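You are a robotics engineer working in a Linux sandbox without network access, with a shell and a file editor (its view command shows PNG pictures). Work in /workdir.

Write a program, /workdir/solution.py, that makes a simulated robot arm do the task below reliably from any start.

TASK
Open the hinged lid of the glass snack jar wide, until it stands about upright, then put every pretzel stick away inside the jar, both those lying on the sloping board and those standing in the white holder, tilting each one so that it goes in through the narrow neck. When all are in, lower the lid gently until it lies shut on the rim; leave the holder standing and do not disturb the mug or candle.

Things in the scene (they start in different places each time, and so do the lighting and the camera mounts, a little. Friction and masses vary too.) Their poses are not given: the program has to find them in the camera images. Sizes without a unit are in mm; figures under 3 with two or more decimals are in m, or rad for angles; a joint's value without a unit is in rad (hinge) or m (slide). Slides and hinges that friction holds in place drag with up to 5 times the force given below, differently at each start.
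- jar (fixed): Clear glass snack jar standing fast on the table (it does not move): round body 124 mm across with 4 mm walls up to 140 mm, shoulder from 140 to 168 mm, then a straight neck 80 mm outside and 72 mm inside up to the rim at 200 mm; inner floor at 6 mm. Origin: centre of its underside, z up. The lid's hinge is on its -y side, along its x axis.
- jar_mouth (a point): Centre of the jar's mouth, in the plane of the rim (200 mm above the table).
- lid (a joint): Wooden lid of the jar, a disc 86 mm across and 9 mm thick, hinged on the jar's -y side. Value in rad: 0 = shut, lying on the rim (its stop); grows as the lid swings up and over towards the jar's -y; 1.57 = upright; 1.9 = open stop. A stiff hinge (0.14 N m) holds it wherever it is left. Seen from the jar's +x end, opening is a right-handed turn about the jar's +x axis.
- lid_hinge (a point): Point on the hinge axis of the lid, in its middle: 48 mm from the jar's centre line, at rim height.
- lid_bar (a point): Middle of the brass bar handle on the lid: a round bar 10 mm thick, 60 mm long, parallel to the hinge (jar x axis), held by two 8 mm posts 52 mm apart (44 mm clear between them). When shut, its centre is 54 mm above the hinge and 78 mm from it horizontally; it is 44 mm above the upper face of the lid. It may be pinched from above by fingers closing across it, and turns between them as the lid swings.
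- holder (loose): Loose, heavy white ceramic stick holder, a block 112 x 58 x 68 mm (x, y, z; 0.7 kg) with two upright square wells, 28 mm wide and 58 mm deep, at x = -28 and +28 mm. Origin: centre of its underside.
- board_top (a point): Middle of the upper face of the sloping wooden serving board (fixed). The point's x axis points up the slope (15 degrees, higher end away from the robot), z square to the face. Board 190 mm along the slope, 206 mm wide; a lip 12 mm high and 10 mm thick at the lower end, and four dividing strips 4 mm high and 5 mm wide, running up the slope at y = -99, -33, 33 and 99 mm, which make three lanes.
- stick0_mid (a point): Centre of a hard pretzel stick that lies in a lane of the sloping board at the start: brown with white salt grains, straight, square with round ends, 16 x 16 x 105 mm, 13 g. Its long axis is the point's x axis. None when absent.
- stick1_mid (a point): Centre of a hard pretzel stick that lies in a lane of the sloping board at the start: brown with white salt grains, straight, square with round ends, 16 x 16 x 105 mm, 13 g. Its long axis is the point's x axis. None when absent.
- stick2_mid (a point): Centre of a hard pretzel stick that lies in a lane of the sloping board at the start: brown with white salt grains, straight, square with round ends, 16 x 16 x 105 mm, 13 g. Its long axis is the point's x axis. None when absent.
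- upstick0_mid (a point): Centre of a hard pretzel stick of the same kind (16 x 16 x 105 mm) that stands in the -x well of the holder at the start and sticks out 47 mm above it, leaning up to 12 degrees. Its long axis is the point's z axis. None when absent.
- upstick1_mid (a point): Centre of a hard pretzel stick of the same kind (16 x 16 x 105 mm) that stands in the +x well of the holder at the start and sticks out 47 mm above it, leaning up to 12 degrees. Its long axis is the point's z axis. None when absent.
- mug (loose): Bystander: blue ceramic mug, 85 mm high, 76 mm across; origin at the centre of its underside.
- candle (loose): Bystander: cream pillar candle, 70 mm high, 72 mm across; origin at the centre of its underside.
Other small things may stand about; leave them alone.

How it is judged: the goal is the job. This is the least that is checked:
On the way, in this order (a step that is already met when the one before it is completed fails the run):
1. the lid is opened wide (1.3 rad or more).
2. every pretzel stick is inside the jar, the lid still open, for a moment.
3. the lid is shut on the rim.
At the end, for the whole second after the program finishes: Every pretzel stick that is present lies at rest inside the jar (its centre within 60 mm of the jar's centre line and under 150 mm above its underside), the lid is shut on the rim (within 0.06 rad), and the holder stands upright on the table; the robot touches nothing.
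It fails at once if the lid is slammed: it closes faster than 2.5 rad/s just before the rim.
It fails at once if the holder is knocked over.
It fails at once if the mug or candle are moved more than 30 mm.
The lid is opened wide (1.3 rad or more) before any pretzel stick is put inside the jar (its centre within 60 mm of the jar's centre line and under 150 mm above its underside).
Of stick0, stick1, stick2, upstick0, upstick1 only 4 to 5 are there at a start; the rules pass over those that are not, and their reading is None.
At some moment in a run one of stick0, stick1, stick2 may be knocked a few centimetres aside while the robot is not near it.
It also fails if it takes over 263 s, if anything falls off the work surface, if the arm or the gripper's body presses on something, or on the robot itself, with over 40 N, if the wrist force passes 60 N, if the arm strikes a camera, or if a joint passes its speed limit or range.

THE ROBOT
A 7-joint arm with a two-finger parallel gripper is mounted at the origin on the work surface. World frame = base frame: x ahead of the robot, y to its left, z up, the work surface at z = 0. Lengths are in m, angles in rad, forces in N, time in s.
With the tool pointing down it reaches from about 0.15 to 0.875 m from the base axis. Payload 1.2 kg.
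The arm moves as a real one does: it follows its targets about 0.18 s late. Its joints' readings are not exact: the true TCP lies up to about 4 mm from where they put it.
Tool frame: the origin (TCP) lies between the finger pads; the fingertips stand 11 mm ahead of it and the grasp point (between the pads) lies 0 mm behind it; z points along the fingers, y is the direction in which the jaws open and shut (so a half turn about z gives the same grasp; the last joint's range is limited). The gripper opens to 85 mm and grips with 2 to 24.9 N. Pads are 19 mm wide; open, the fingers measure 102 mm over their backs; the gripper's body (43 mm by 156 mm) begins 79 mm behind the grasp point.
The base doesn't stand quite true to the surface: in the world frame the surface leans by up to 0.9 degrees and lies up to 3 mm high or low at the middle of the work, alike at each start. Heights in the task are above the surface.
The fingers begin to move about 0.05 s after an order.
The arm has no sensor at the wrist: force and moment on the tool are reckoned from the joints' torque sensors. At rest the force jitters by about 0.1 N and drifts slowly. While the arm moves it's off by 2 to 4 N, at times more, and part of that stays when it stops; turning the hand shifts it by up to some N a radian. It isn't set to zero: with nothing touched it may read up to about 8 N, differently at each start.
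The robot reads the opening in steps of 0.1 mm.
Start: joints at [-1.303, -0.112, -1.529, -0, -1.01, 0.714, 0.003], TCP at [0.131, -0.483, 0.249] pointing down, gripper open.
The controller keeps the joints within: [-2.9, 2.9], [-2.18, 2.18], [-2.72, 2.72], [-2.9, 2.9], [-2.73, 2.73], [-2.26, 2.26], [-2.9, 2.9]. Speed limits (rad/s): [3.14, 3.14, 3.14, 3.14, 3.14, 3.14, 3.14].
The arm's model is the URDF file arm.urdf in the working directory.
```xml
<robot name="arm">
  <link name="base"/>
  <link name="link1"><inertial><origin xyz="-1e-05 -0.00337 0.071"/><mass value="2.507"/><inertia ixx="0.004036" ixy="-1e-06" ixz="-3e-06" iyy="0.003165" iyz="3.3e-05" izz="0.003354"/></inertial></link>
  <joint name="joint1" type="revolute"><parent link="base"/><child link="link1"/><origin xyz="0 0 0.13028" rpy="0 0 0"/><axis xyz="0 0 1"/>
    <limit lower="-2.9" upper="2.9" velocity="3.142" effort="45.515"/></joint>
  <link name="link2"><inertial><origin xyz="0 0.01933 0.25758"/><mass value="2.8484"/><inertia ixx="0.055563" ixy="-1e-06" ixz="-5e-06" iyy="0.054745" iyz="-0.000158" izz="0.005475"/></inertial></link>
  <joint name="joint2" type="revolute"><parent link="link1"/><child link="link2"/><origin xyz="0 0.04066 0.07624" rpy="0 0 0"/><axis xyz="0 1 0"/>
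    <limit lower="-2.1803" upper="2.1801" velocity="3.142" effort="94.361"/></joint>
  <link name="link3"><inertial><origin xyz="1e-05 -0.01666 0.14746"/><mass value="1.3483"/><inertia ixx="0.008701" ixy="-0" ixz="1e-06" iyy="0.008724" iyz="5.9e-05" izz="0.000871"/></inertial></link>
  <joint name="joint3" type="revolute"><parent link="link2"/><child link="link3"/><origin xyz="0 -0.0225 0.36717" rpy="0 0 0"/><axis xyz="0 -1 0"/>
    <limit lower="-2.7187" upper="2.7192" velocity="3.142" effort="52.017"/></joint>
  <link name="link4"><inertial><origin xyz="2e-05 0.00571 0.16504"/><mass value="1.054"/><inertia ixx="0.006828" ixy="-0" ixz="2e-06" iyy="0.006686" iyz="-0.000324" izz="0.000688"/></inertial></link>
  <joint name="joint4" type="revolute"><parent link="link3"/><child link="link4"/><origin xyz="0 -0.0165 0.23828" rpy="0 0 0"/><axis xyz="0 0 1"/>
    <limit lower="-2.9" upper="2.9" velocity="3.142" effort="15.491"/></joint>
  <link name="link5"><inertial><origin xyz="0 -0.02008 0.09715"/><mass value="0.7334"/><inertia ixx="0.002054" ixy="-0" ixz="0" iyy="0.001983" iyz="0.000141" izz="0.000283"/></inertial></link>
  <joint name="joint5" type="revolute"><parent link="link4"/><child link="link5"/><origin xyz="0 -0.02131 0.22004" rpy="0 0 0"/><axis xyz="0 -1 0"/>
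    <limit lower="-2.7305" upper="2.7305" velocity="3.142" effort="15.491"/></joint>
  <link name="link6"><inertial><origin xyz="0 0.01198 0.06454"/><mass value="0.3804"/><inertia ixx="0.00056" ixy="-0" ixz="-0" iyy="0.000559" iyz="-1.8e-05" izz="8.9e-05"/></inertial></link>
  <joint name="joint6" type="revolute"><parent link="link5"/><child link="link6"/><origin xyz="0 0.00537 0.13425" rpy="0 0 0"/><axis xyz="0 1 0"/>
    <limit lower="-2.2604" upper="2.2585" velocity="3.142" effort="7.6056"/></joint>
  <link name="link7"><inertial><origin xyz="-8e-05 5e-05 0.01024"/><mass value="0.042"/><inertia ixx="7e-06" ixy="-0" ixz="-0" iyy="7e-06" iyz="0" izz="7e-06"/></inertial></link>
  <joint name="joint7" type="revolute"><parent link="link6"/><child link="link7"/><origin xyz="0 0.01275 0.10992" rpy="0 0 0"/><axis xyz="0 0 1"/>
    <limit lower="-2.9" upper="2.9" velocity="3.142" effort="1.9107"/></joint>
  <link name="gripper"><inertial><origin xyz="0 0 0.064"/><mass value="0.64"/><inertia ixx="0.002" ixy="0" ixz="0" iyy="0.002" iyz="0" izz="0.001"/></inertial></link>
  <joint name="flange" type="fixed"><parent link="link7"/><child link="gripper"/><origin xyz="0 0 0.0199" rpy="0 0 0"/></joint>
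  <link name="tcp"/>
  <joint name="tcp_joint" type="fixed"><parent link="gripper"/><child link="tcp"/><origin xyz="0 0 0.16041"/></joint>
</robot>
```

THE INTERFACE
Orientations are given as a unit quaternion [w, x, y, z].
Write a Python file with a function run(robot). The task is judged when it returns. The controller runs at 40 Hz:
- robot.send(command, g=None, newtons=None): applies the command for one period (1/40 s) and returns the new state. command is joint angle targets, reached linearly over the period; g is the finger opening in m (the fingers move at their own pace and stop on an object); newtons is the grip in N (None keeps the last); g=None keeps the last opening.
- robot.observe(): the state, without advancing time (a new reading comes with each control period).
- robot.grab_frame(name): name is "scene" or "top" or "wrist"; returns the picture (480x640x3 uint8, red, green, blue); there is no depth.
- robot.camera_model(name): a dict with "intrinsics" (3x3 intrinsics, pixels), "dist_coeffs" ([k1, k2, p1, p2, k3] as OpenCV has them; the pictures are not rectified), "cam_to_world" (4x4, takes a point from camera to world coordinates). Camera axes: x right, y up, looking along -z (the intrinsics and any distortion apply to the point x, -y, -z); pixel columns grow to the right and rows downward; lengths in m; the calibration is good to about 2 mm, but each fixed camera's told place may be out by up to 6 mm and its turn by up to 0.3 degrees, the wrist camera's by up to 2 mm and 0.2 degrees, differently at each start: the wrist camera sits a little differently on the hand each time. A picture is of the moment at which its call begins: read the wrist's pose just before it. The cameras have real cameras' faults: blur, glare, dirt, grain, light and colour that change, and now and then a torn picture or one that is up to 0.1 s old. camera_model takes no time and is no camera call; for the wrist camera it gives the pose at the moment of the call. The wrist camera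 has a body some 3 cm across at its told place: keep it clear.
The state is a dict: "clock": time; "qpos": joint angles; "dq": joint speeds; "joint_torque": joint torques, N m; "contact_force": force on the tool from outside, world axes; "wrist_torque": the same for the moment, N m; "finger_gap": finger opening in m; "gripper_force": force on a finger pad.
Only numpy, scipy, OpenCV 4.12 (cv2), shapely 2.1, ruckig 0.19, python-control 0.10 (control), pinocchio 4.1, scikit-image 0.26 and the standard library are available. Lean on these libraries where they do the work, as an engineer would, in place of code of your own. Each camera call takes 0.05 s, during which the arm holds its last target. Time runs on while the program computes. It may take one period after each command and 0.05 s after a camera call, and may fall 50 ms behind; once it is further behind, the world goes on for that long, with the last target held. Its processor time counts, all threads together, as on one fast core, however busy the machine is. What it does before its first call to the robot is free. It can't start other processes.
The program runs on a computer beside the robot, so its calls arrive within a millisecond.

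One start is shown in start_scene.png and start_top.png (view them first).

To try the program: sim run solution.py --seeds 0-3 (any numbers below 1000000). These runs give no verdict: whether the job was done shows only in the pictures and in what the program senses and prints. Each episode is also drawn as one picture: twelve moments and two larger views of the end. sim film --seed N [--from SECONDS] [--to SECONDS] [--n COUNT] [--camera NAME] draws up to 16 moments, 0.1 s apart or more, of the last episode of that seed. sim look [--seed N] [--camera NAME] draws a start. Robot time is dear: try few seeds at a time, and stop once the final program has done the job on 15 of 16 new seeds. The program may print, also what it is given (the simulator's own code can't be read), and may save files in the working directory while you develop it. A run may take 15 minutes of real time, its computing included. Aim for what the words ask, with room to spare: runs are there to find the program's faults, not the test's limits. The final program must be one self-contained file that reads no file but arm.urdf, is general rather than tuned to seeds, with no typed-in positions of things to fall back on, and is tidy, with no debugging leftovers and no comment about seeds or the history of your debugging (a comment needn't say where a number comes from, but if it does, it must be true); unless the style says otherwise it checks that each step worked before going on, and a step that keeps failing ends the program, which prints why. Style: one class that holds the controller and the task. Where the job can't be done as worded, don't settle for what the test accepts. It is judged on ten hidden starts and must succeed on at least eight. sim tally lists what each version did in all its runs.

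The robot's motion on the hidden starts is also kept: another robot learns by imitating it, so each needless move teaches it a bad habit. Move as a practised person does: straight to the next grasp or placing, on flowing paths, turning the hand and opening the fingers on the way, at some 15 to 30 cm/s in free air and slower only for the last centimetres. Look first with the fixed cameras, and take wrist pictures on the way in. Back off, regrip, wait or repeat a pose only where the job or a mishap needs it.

```bash
cd /workdir; ls -la; sim --help; cat arm.urdf | head -5; nproc; python -V
```

View /workdir/start_scene.png

View /workdir/start_top.png

```text
total 800
drwxr-xr-x  3 agent agent   4096 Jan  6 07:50 .
drwxr-xr-x 23 root  root    4096 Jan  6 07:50 ..
-rw-r--r--  1 agent agent   3453 Jan  1  1970 arm.urdf
drwxr-xr-x  2 agent agent   4096 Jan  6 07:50 pics
-rw-r--r--  1 agent agent 288836 Jan  1  1970 start_scene.png
-rw-r--r--  1 agent agent 508045 Jan  1  1970 start_top.png
usage: sim [-h] {run,look,film,tally} ...

positional arguments:
  {run,look,film,tally}

options:
  -h, --help            show this help message and exit
<robot name="arm">
  <link name="base"/>
  <link name="link1"><inertial><origin xyz="-1e-05 -0.00337 0.071"/><mass value="2.507"/><inertia ixx="0.004036" ixy="-1e-06" ixz="-3e-06" iyy="0.003165" iyz="3.3e-05" izz="0.003354"/></inertial></link>
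  <joint name="joint1" type="revolute"><parent link="base"/><child link="link1"/><origin xyz="0 0 0.13028" rpy="0 0 0"/><axis xyz="0 0 1"/>
    <limit lower="-2.9" upper="2.9" velocity="3.142" effort="45.515"/></joint>
4
Python 3.13.15
```

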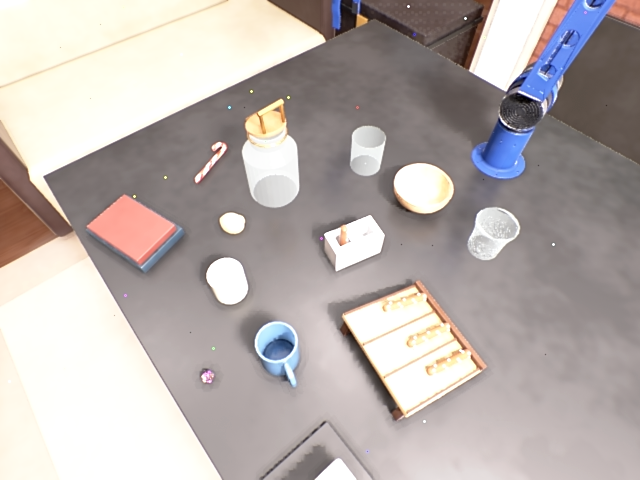

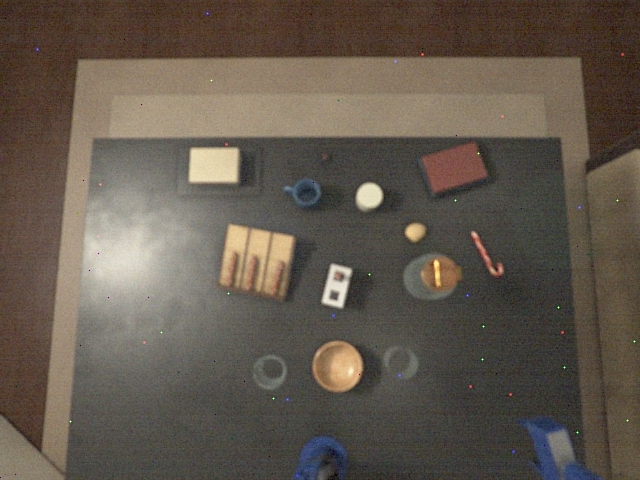

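```bash
cd /workdir; ls pics; for c in run look film tally; do sim $c --help; done; for s in 1 2 3; do sim look --seed $s; done; ls pics
```

```text
usage: sim run [-h] [--seeds SEEDS] [--film] program

positional arguments:
  program

options:
  -h, --help     show this help message and exit
  --seeds SEEDS
  --film
usage: sim look [-h] [--seed SEED] [--camera CAMERA]

options:
  -h, --help       show this help message and exit
  --seed SEED
  --camera CAMERA
usage: sim film [-h] [--seed SEED] [--from START] [--to STOP] [--n N]
                [--camera CAMERA]

options:
  -h, --help       show this help message and exit
  --seed SEED
  --from START
  --to STOP
  --n N
  --camera CAMERA
usage: sim tally [-h] [program]

positional arguments:
  program

options:
  -h, --help  show this help message and exit
picture: /workdir/pics/look_1.png
picture: /workdir/pics/look_2.png
picture: /workdir/pics/look_3.png
look_1.png
look_2.png
look_3.png
```

View /workdir/pics/look_1.png

View /workdir/pics/look_2.png

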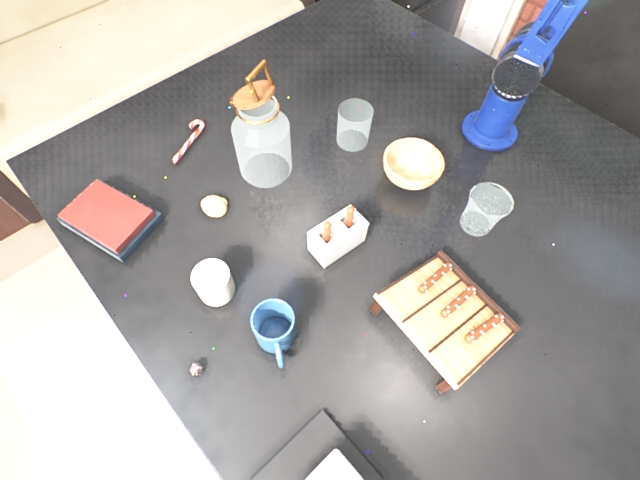

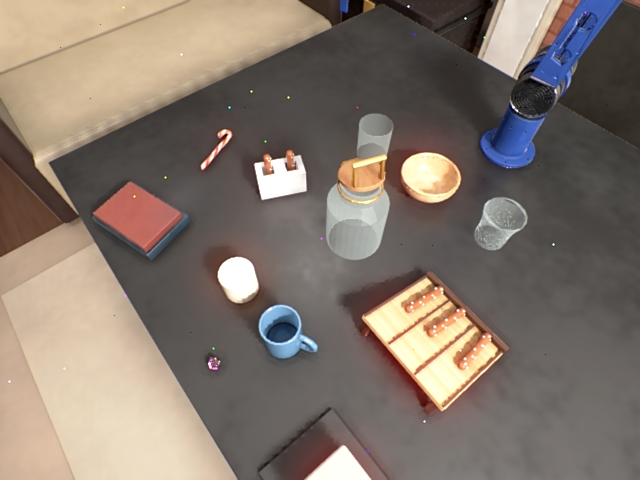

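```bash
cd /workdir; mkdir -p dev data; cat > dev/probe0.py <<'E'
import numpy as np, pickle, time, os
def run(robot):
    d={'st':robot.observe()}
    for n in ('scene','top','wrist'):
        d[n+'_m']=robot.camera_model(n)
        d[n]=[robot.grab_frame(n) for _ in range(5 if n!='wrist' else 1)]
    import hashlib
    k=hashlib.md5(np.array(d['top_m']['cam_to_world']).tobytes()).hexdigest()[:6]
    pickle.dump(d,open(f'data/p_{k}.pkl','wb'))
    print('KEY',k)
    if not os.path.exists('data/once'):
        open('data/once','w')
        print(d['st'])
        for n in ('scene','top','wrist'): print(n,d[n+'_m'])
E
time sim run dev/probe0.py --seeds 0-11; ls data
```

```text
seed 0: ran (1.85 s)
  peaks (forces smoothed over 0.04 s; joint_speed as a share of its limit): {'wrist_N': 0.27, 'joint_speed': 0.01}
  printed:
    KEY bca2be
seed 1: ran (1.91 s, 0.06 s of it while the program computed)
  peaks (forces smoothed over 0.04 s; joint_speed as a share of its limit): {'wrist_N': 0.27, 'joint_speed': 0.01}
  printed:
    KEY baf462
seed 2: ran (1.94 s, 0.09 s of it while the program computed)
  peaks (forces smoothed over 0.04 s; joint_speed as a share of its limit): {'wrist_N': 0.27, 'joint_speed': 0.01}
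  printed:
    KEY bf4791
seed 3: ran (1.92 s, 0.07 s of it while the program computed)
  peaks (forces smoothed over 0.04 s; joint_speed as a share of its limit): {'wrist_N': 0.27, 'joint_speed': 0.01}
  printed:
    KEY 94938e
    {'clock': 0.0, 'qpos': array([-1.29997654, -0.10784268, -1.53382902,  0.00288561, -1.01544981,
            0.71109864,  0.00358229]), 'dq': array([ 1.89827209e-04,  1.92279510e-03, -3.33412184e-03,  6.39519768e-05,
           -4.84162842e-03,  5.17364035e-03, -1.59886899e-04]), 'joint_torque': array([ -0.72481055, -12.13549304,  14.49252416,  -0.75779684,
             1.32355652,  -0.12397293,  -0.05050221]), 'contact_force': array([1.32608634, 0.85993403, 1.81389615]), 'wrist_torque': array([ 0.12786177, -0.0841708 , -0.06209415]), 'gripper_force': 0.0, 'finger_gap': 0.084625}
    scene {'intrinsics': array([[393.66,   0.  , 311.07],
           [  0.  , 392.64, 241.75],
           [  0.  ,   0.  ,   1.  ]]), 'dist_coeffs': array([-0.05142,  0.05377, -0.00019,  0.00067, -0.01749]), 'cam_to_world': array([[-0.76650755, -0.55729015,  0.31920819,  0.86505602],
           [ 0.64207404, -0.65382117,  0.40032338,  0.2652271 ],
           [-0.01439121,  0.51180618,  0.8589804 ,  0.75727932],
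           [ 0.        ,  0.        ,  0.        ,  1.        ]])}
    top {'intrinsics': array([[432.11333333,   0.        , 324.15333333],
           [  0.        , 431.56666667, 239.78666667],
           [  0.        ,   0.        ,   1.        ]]), 'dist_coeffs': array([-0.0562 ,  0.06441,  0.0006 ,  0.00081, -0.02084]), 'cam_to_world': array([[ 2.32014148e-02,  9.88149074e-01, -1.51733654e-01,
             4.43315200e-01],
           [-9.99730315e-01,  2.30838426e-02, -2.53655034e-03,
             2.08203664e-03],
           [ 9.96105921e-04,  1.51751585e-01,  9.88418163e-01,
             1.31509930e+00],
           [ 0.00000000e+00,  0.00000000e+00,  0.00000000e+00,
             1.00000000e+00]])}
    wrist {'intrinsics': array([[432.09,   0.  , 322.49],
           [  0.  , 431.62, 238.81],
           [  0.  ,   0.  ,   1.  ]]), 'dist_coeffs': array([-5.504e-02,  6.295e-02, -9.800e-04,  9.000e-05, -2.065e-02]), 'cam_to_world': array([[-0.96465473,  0.25086907,  0.0806595 ,  0.16072569],
           [-0.26349558, -0.91437073, -0.30740241, -0.56027329],
           [-0.00336507, -0.31779061,  0.94815495,  0.38438451],
           [ 0.        ,  0.        ,  0.        ,  1.        ]])}
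seed 4: ran (1.85 s)
  peaks (forces smoothed over 0.04 s; joint_speed as a share of its limit): {'wrist_N': 0.27, 'joint_speed': 0.01}
  printed:
    KEY f7c065
seed 5: ran (2.07 s, 0.22 s of it while the program computed)
  peaks (forces smoothed over 0.04 s; joint_speed as a share of its limit): {'wrist_N': 0.27, 'joint_speed': 0.01}
  printed:
    KEY cadc5d
seed 6: ran (1.92 s, 0.07 s of it while the program computed)
  peaks (forces smoothed over 0.04 s; joint_speed as a share of its limit): {'wrist_N': 0.27, 'joint_speed': 0.01}
  printed:
    KEY 53b183
seed 7: ran (1.85 s)
  peaks (forces smoothed over 0.04 s; joint_speed as a share of its limit): {'wrist_N': 0.27, 'joint_speed': 0.01}
  printed:
    KEY a16269
seed 8: ran (1.85 s)
  peaks (forces smoothed over 0.04 s; joint_speed as a share of its limit): {'wrist_N': 0.27, 'joint_speed': 0.01}
  printed:
    KEY f503da
seed 9: ran (1.98 s, 0.13 s of it while the program computed)
  peaks (forces smoothed over 0.04 s; joint_speed as a share of its limit): {'wrist_N': 0.27, 'joint_speed': 0.01}
  printed:
    KEY 282a2b
seed 10: ran (1.93 s, 0.08 s of it while the program computed)
  peaks (forces smoothed over 0.04 s; joint_speed as a share of its limit): {'wrist_N': 0.27, 'joint_speed': 0.01}
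  printed:
    KEY fcda47
seed 11: ran (1.85 s)
  peaks (forces smoothed over 0.04 s; joint_speed as a share of its limit): {'wrist_N': 0.27, 'joint_speed': 0.01}
  printed:
    KEY 0ad7c0
12 run
once
p_0ad7c0.pkl
p_282a2b.pkl
p_53b183.pkl
p_94938e.pkl
p_a16269.pkl
p_baf462.pkl
p_bca2be.pkl
p_bf4791.pkl
p_cadc5d.pkl
p_f503da.pkl
p_f7c065.pkl
p_fcda47.pkl

real	1m49.074s
user	0m0.035s
sys	0m0.021s
```

```bash
cd /workdir; i=0; for k in bca2be baf462 bf4791 94938e f7c065 cadc5d 53b183 a16269 f503da 282a2b fcda47 0ad7c0; do mv data/p_$k.pkl data/s$i.pkl; i=$((i+1)); done
cat > dev/common.py <<'E'
import numpy as np, cv2, pickle
def load(i): return pickle.load(open(f'/workdir/data/s{i}.pkl','rb'))
def proj(m,P):
    T=np.array(m['cam_to_world']);P=np.asarray(P,float).reshape(-1,3)
    c=(P-T[:3,3])@T[:3,:3]*[1,-1,-1]
    return cv2.projectPoints(c,np.zeros(3),np.zeros(3),np.array(m['intrinsics']),np.array(m['dist_coeffs']))[0].reshape(-1,2)
def save(p,im): cv2.imwrite('/workdir/pics/'+p,im[...,::-1])
def tile(L,n):
    L=list(L)
    while len(L)%n: L.append(np.zeros_like(L[0]))
    return np.vstack([np.hstack(L[i:i+n]) for i in range(0,len(L),n)])
E
cat > dev/v1.py <<'E'
from common import *
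A=[];B=[]
for i in range(12):
    d=load(i)
    s=np.median(d['scene'],0).astype(np.uint8);t=np.median(d['top'],0).astype(np.uint8)
    A.append(s[20:440,120:560]);B.append(cv2.resize(t[160:400,180:500],None,fx=1.5,fy=1.5,interpolation=cv2.INTER_CUBIC))
save('a.png',tile(A,4));save('b.png',tile(B,4));save('c.png',load(0)['wrist'][0])
E
cd dev; python v1.py
```

View /workdir/pics/a.png

View /workdir/pics/b.png

View /workdir/pics/c.png

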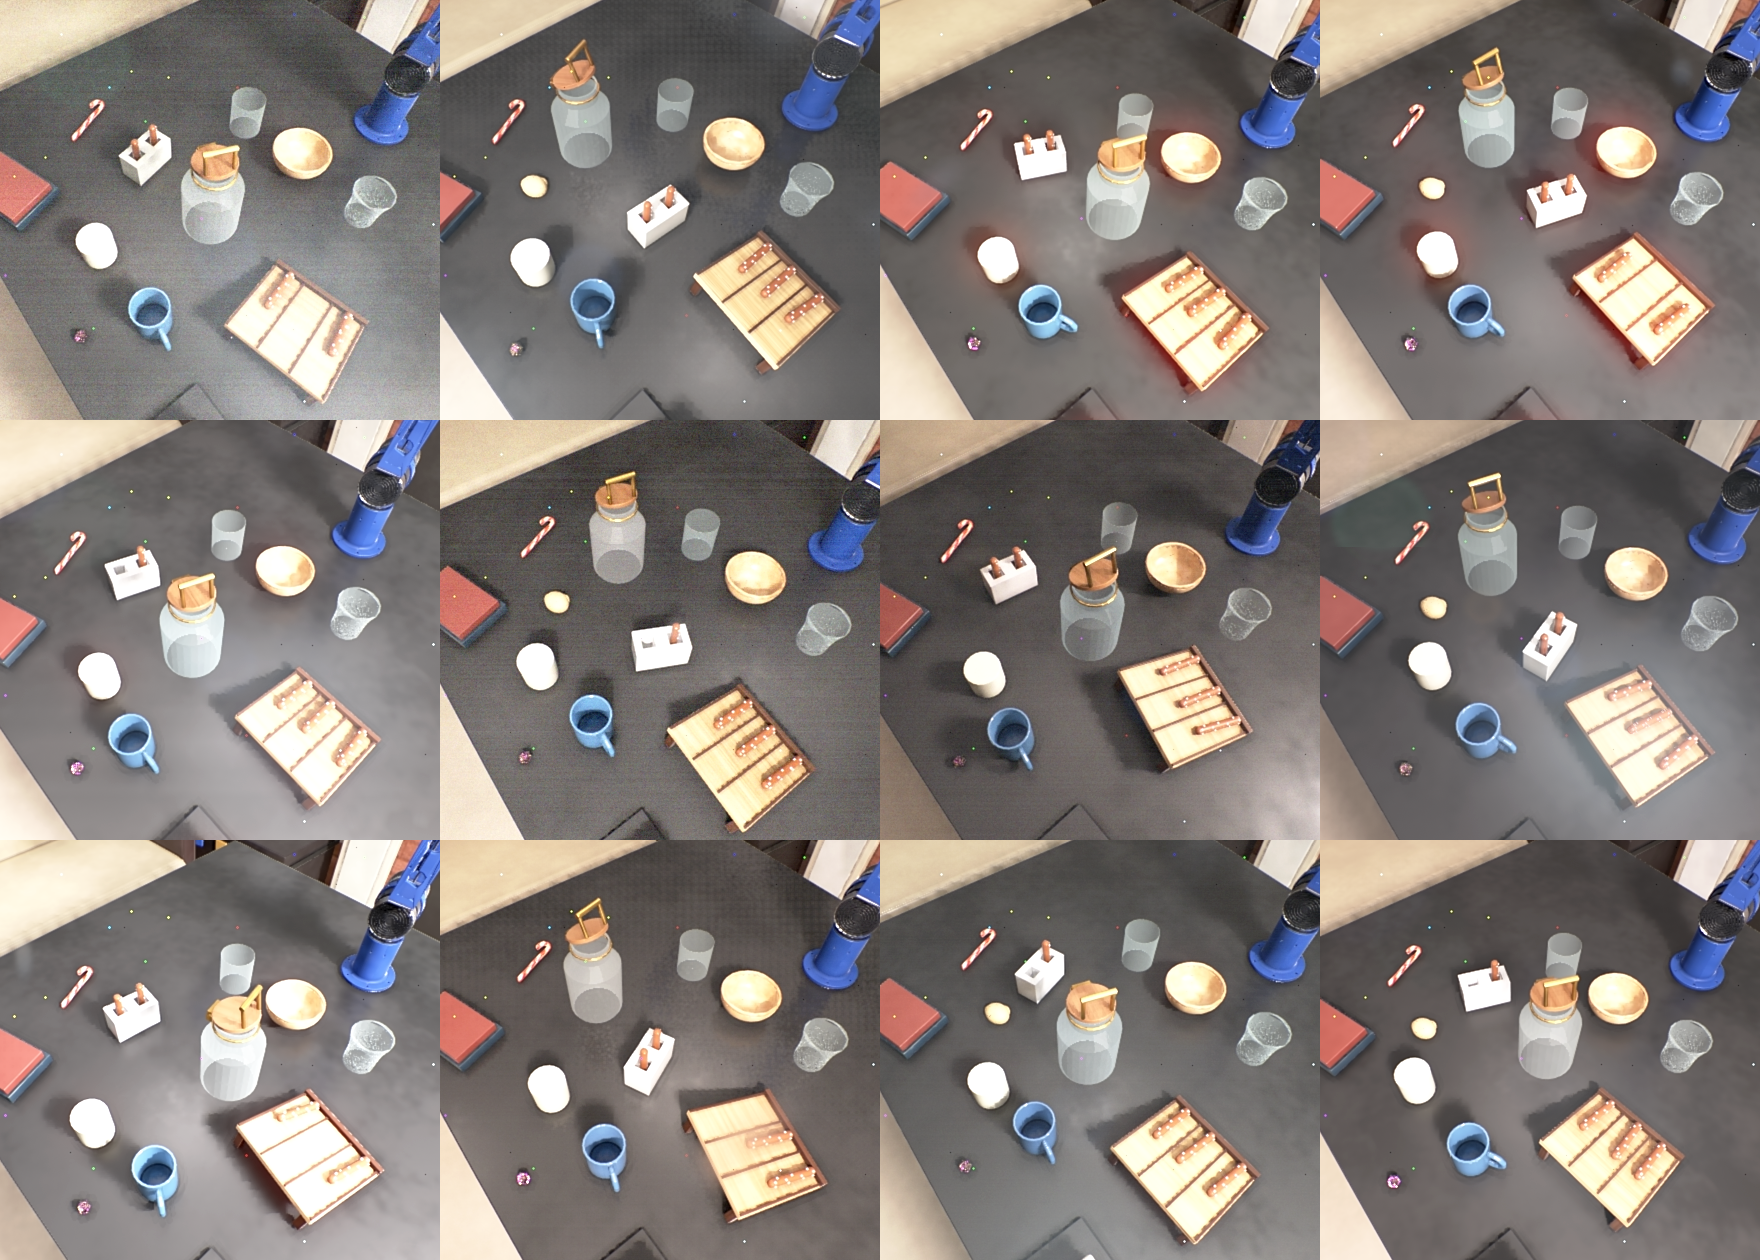

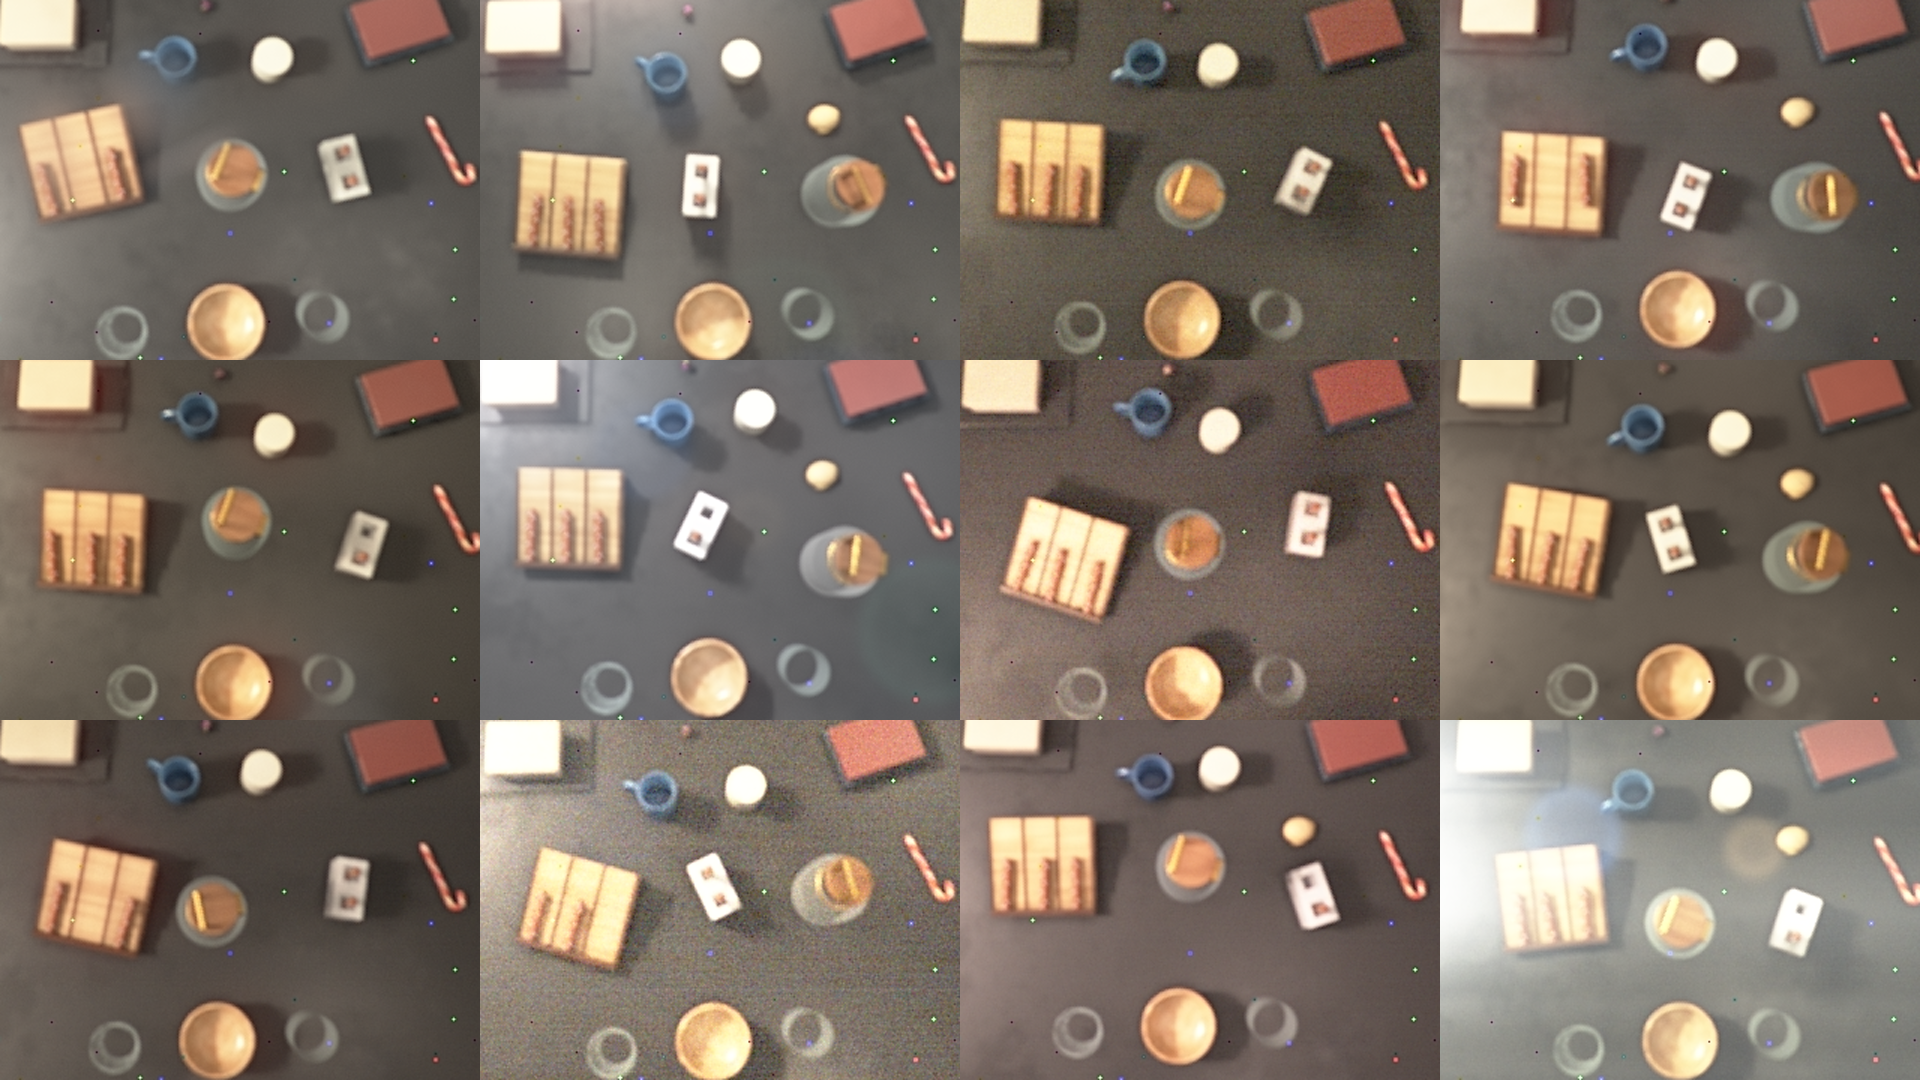

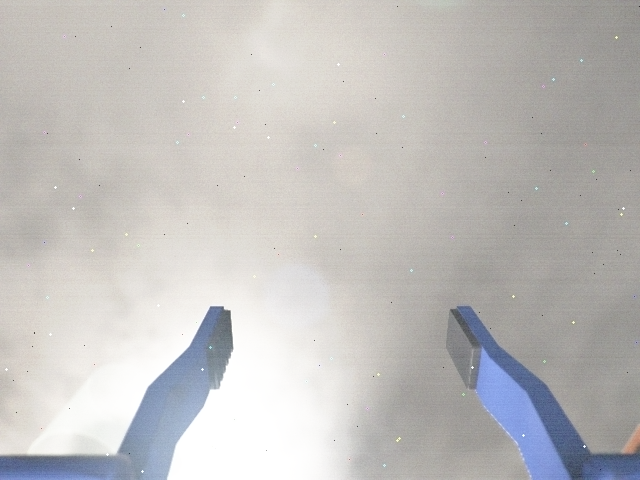

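```bash
cd /workdir/dev; cat > v2.py <<'E'
from common import *
A=[]
for i,(x,y) in {0:(335,205),1:(260,125),7:(285,130),8:(355,225),6:(330,200),5:(298,130)}.items():
    s=np.median(load(i)['scene'],0).astype(np.uint8)
    A.append(cv2.resize(s[y-70:y+70,x-55:x+55],None,fx=5,fy=5,interpolation=cv2.INTER_CUBIC))
save('a.png',tile(A,3))
A=[]
for i,(x,y) in {1:(445,320),8:(430,340),6:(430,310),9:(435,335)}.items():
    s=np.median(load(i)['scene'],0).astype(np.uint8)
    A.append(cv2.resize(s[y-80:y+80,x-85:x+85],None,fx=4,fy=4,interpolation=cv2.INTER_CUBIC))
save('b.png',tile(A,2))
for i in range(12):
    d=load(i);print(np.round(d['st']['qpos'],4),np.array(d['wrist_m']['cam_to_world'])[:3,3].round(4),np.array(d['scene_m']['cam_to_world'])[:3,3].round(3),[round(float(f.mean())) for f in d['top']])
E
python v2.py
```

View /workdir/pics/a.png

View /workdir/pics/b.png

```text
[-1.3    -0.1079 -1.5338  0.0029 -1.0155  0.711   0.0036] [ 0.1607 -0.5603  0.3844] [0.846 0.275 0.77 ] [113, 123, 110, 110, 119]
[-1.3    -0.1078 -1.5338  0.0029 -1.0155  0.7111  0.0036] [ 0.1607 -0.5603  0.3844] [0.849 0.253 0.732] [112, 105, 123, 131, 123]
[-1.2999 -0.1078 -1.5338  0.0029 -1.0155  0.7111  0.0036] [ 0.1607 -0.5603  0.3844] [0.866 0.281 0.756] [100, 100, 100, 100, 107]
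[-1.3    -0.1078 -1.5338  0.0029 -1.0154  0.7111  0.0036] [ 0.1607 -0.5603  0.3844] [0.865 0.265 0.757] [119, 119, 149, 119, 119]
[-1.3    -0.1078 -1.5338  0.0029 -1.0155  0.7111  0.0035] [ 0.1607 -0.5603  0.3844] [0.863 0.29  0.757] [100, 87, 99, 99, 78]
[-1.3    -0.1079 -1.5338  0.0028 -1.0155  0.7111  0.0035] [ 0.1607 -0.5603  0.3844] [0.853 0.262 0.756] [136, 162, 138, 138, 138]
[-1.3    -0.1079 -1.5338  0.0029 -1.0155  0.7111  0.0036] [ 0.1607 -0.5603  0.3844] [0.848 0.269 0.763] [107, 121, 119, 116, 118]
[-1.3    -0.1078 -1.5338  0.0028 -1.0155  0.7111  0.0036] [ 0.1607 -0.5603  0.3844] [0.841 0.257 0.731] [108, 101, 108, 108, 108]
[-1.3    -0.1079 -1.5339  0.0029 -1.0155  0.7111  0.0036] [ 0.1607 -0.5603  0.3844] [0.88  0.274 0.731] [101, 100, 100, 102, 100]
[-1.2999 -0.1079 -1.5338  0.0029 -1.0155  0.7111  0.0036] [ 0.1607 -0.5603  0.3844] [0.854 0.281 0.743] [143, 155, 145, 140, 199]
[-1.3    -0.1078 -1.5338  0.0029 -1.0155  0.7111  0.0035] [ 0.1607 -0.5603  0.3844] [0.85  0.279 0.754] [118, 100, 118, 118, 118]
[-1.2999 -0.1078 -1.5339  0.0028 -1.0155  0.7111  0.0036] [ 0.1607 -0.5603  0.3844] [0.841 0.291 0.755] [169, 189, 155, 185, 190]
```

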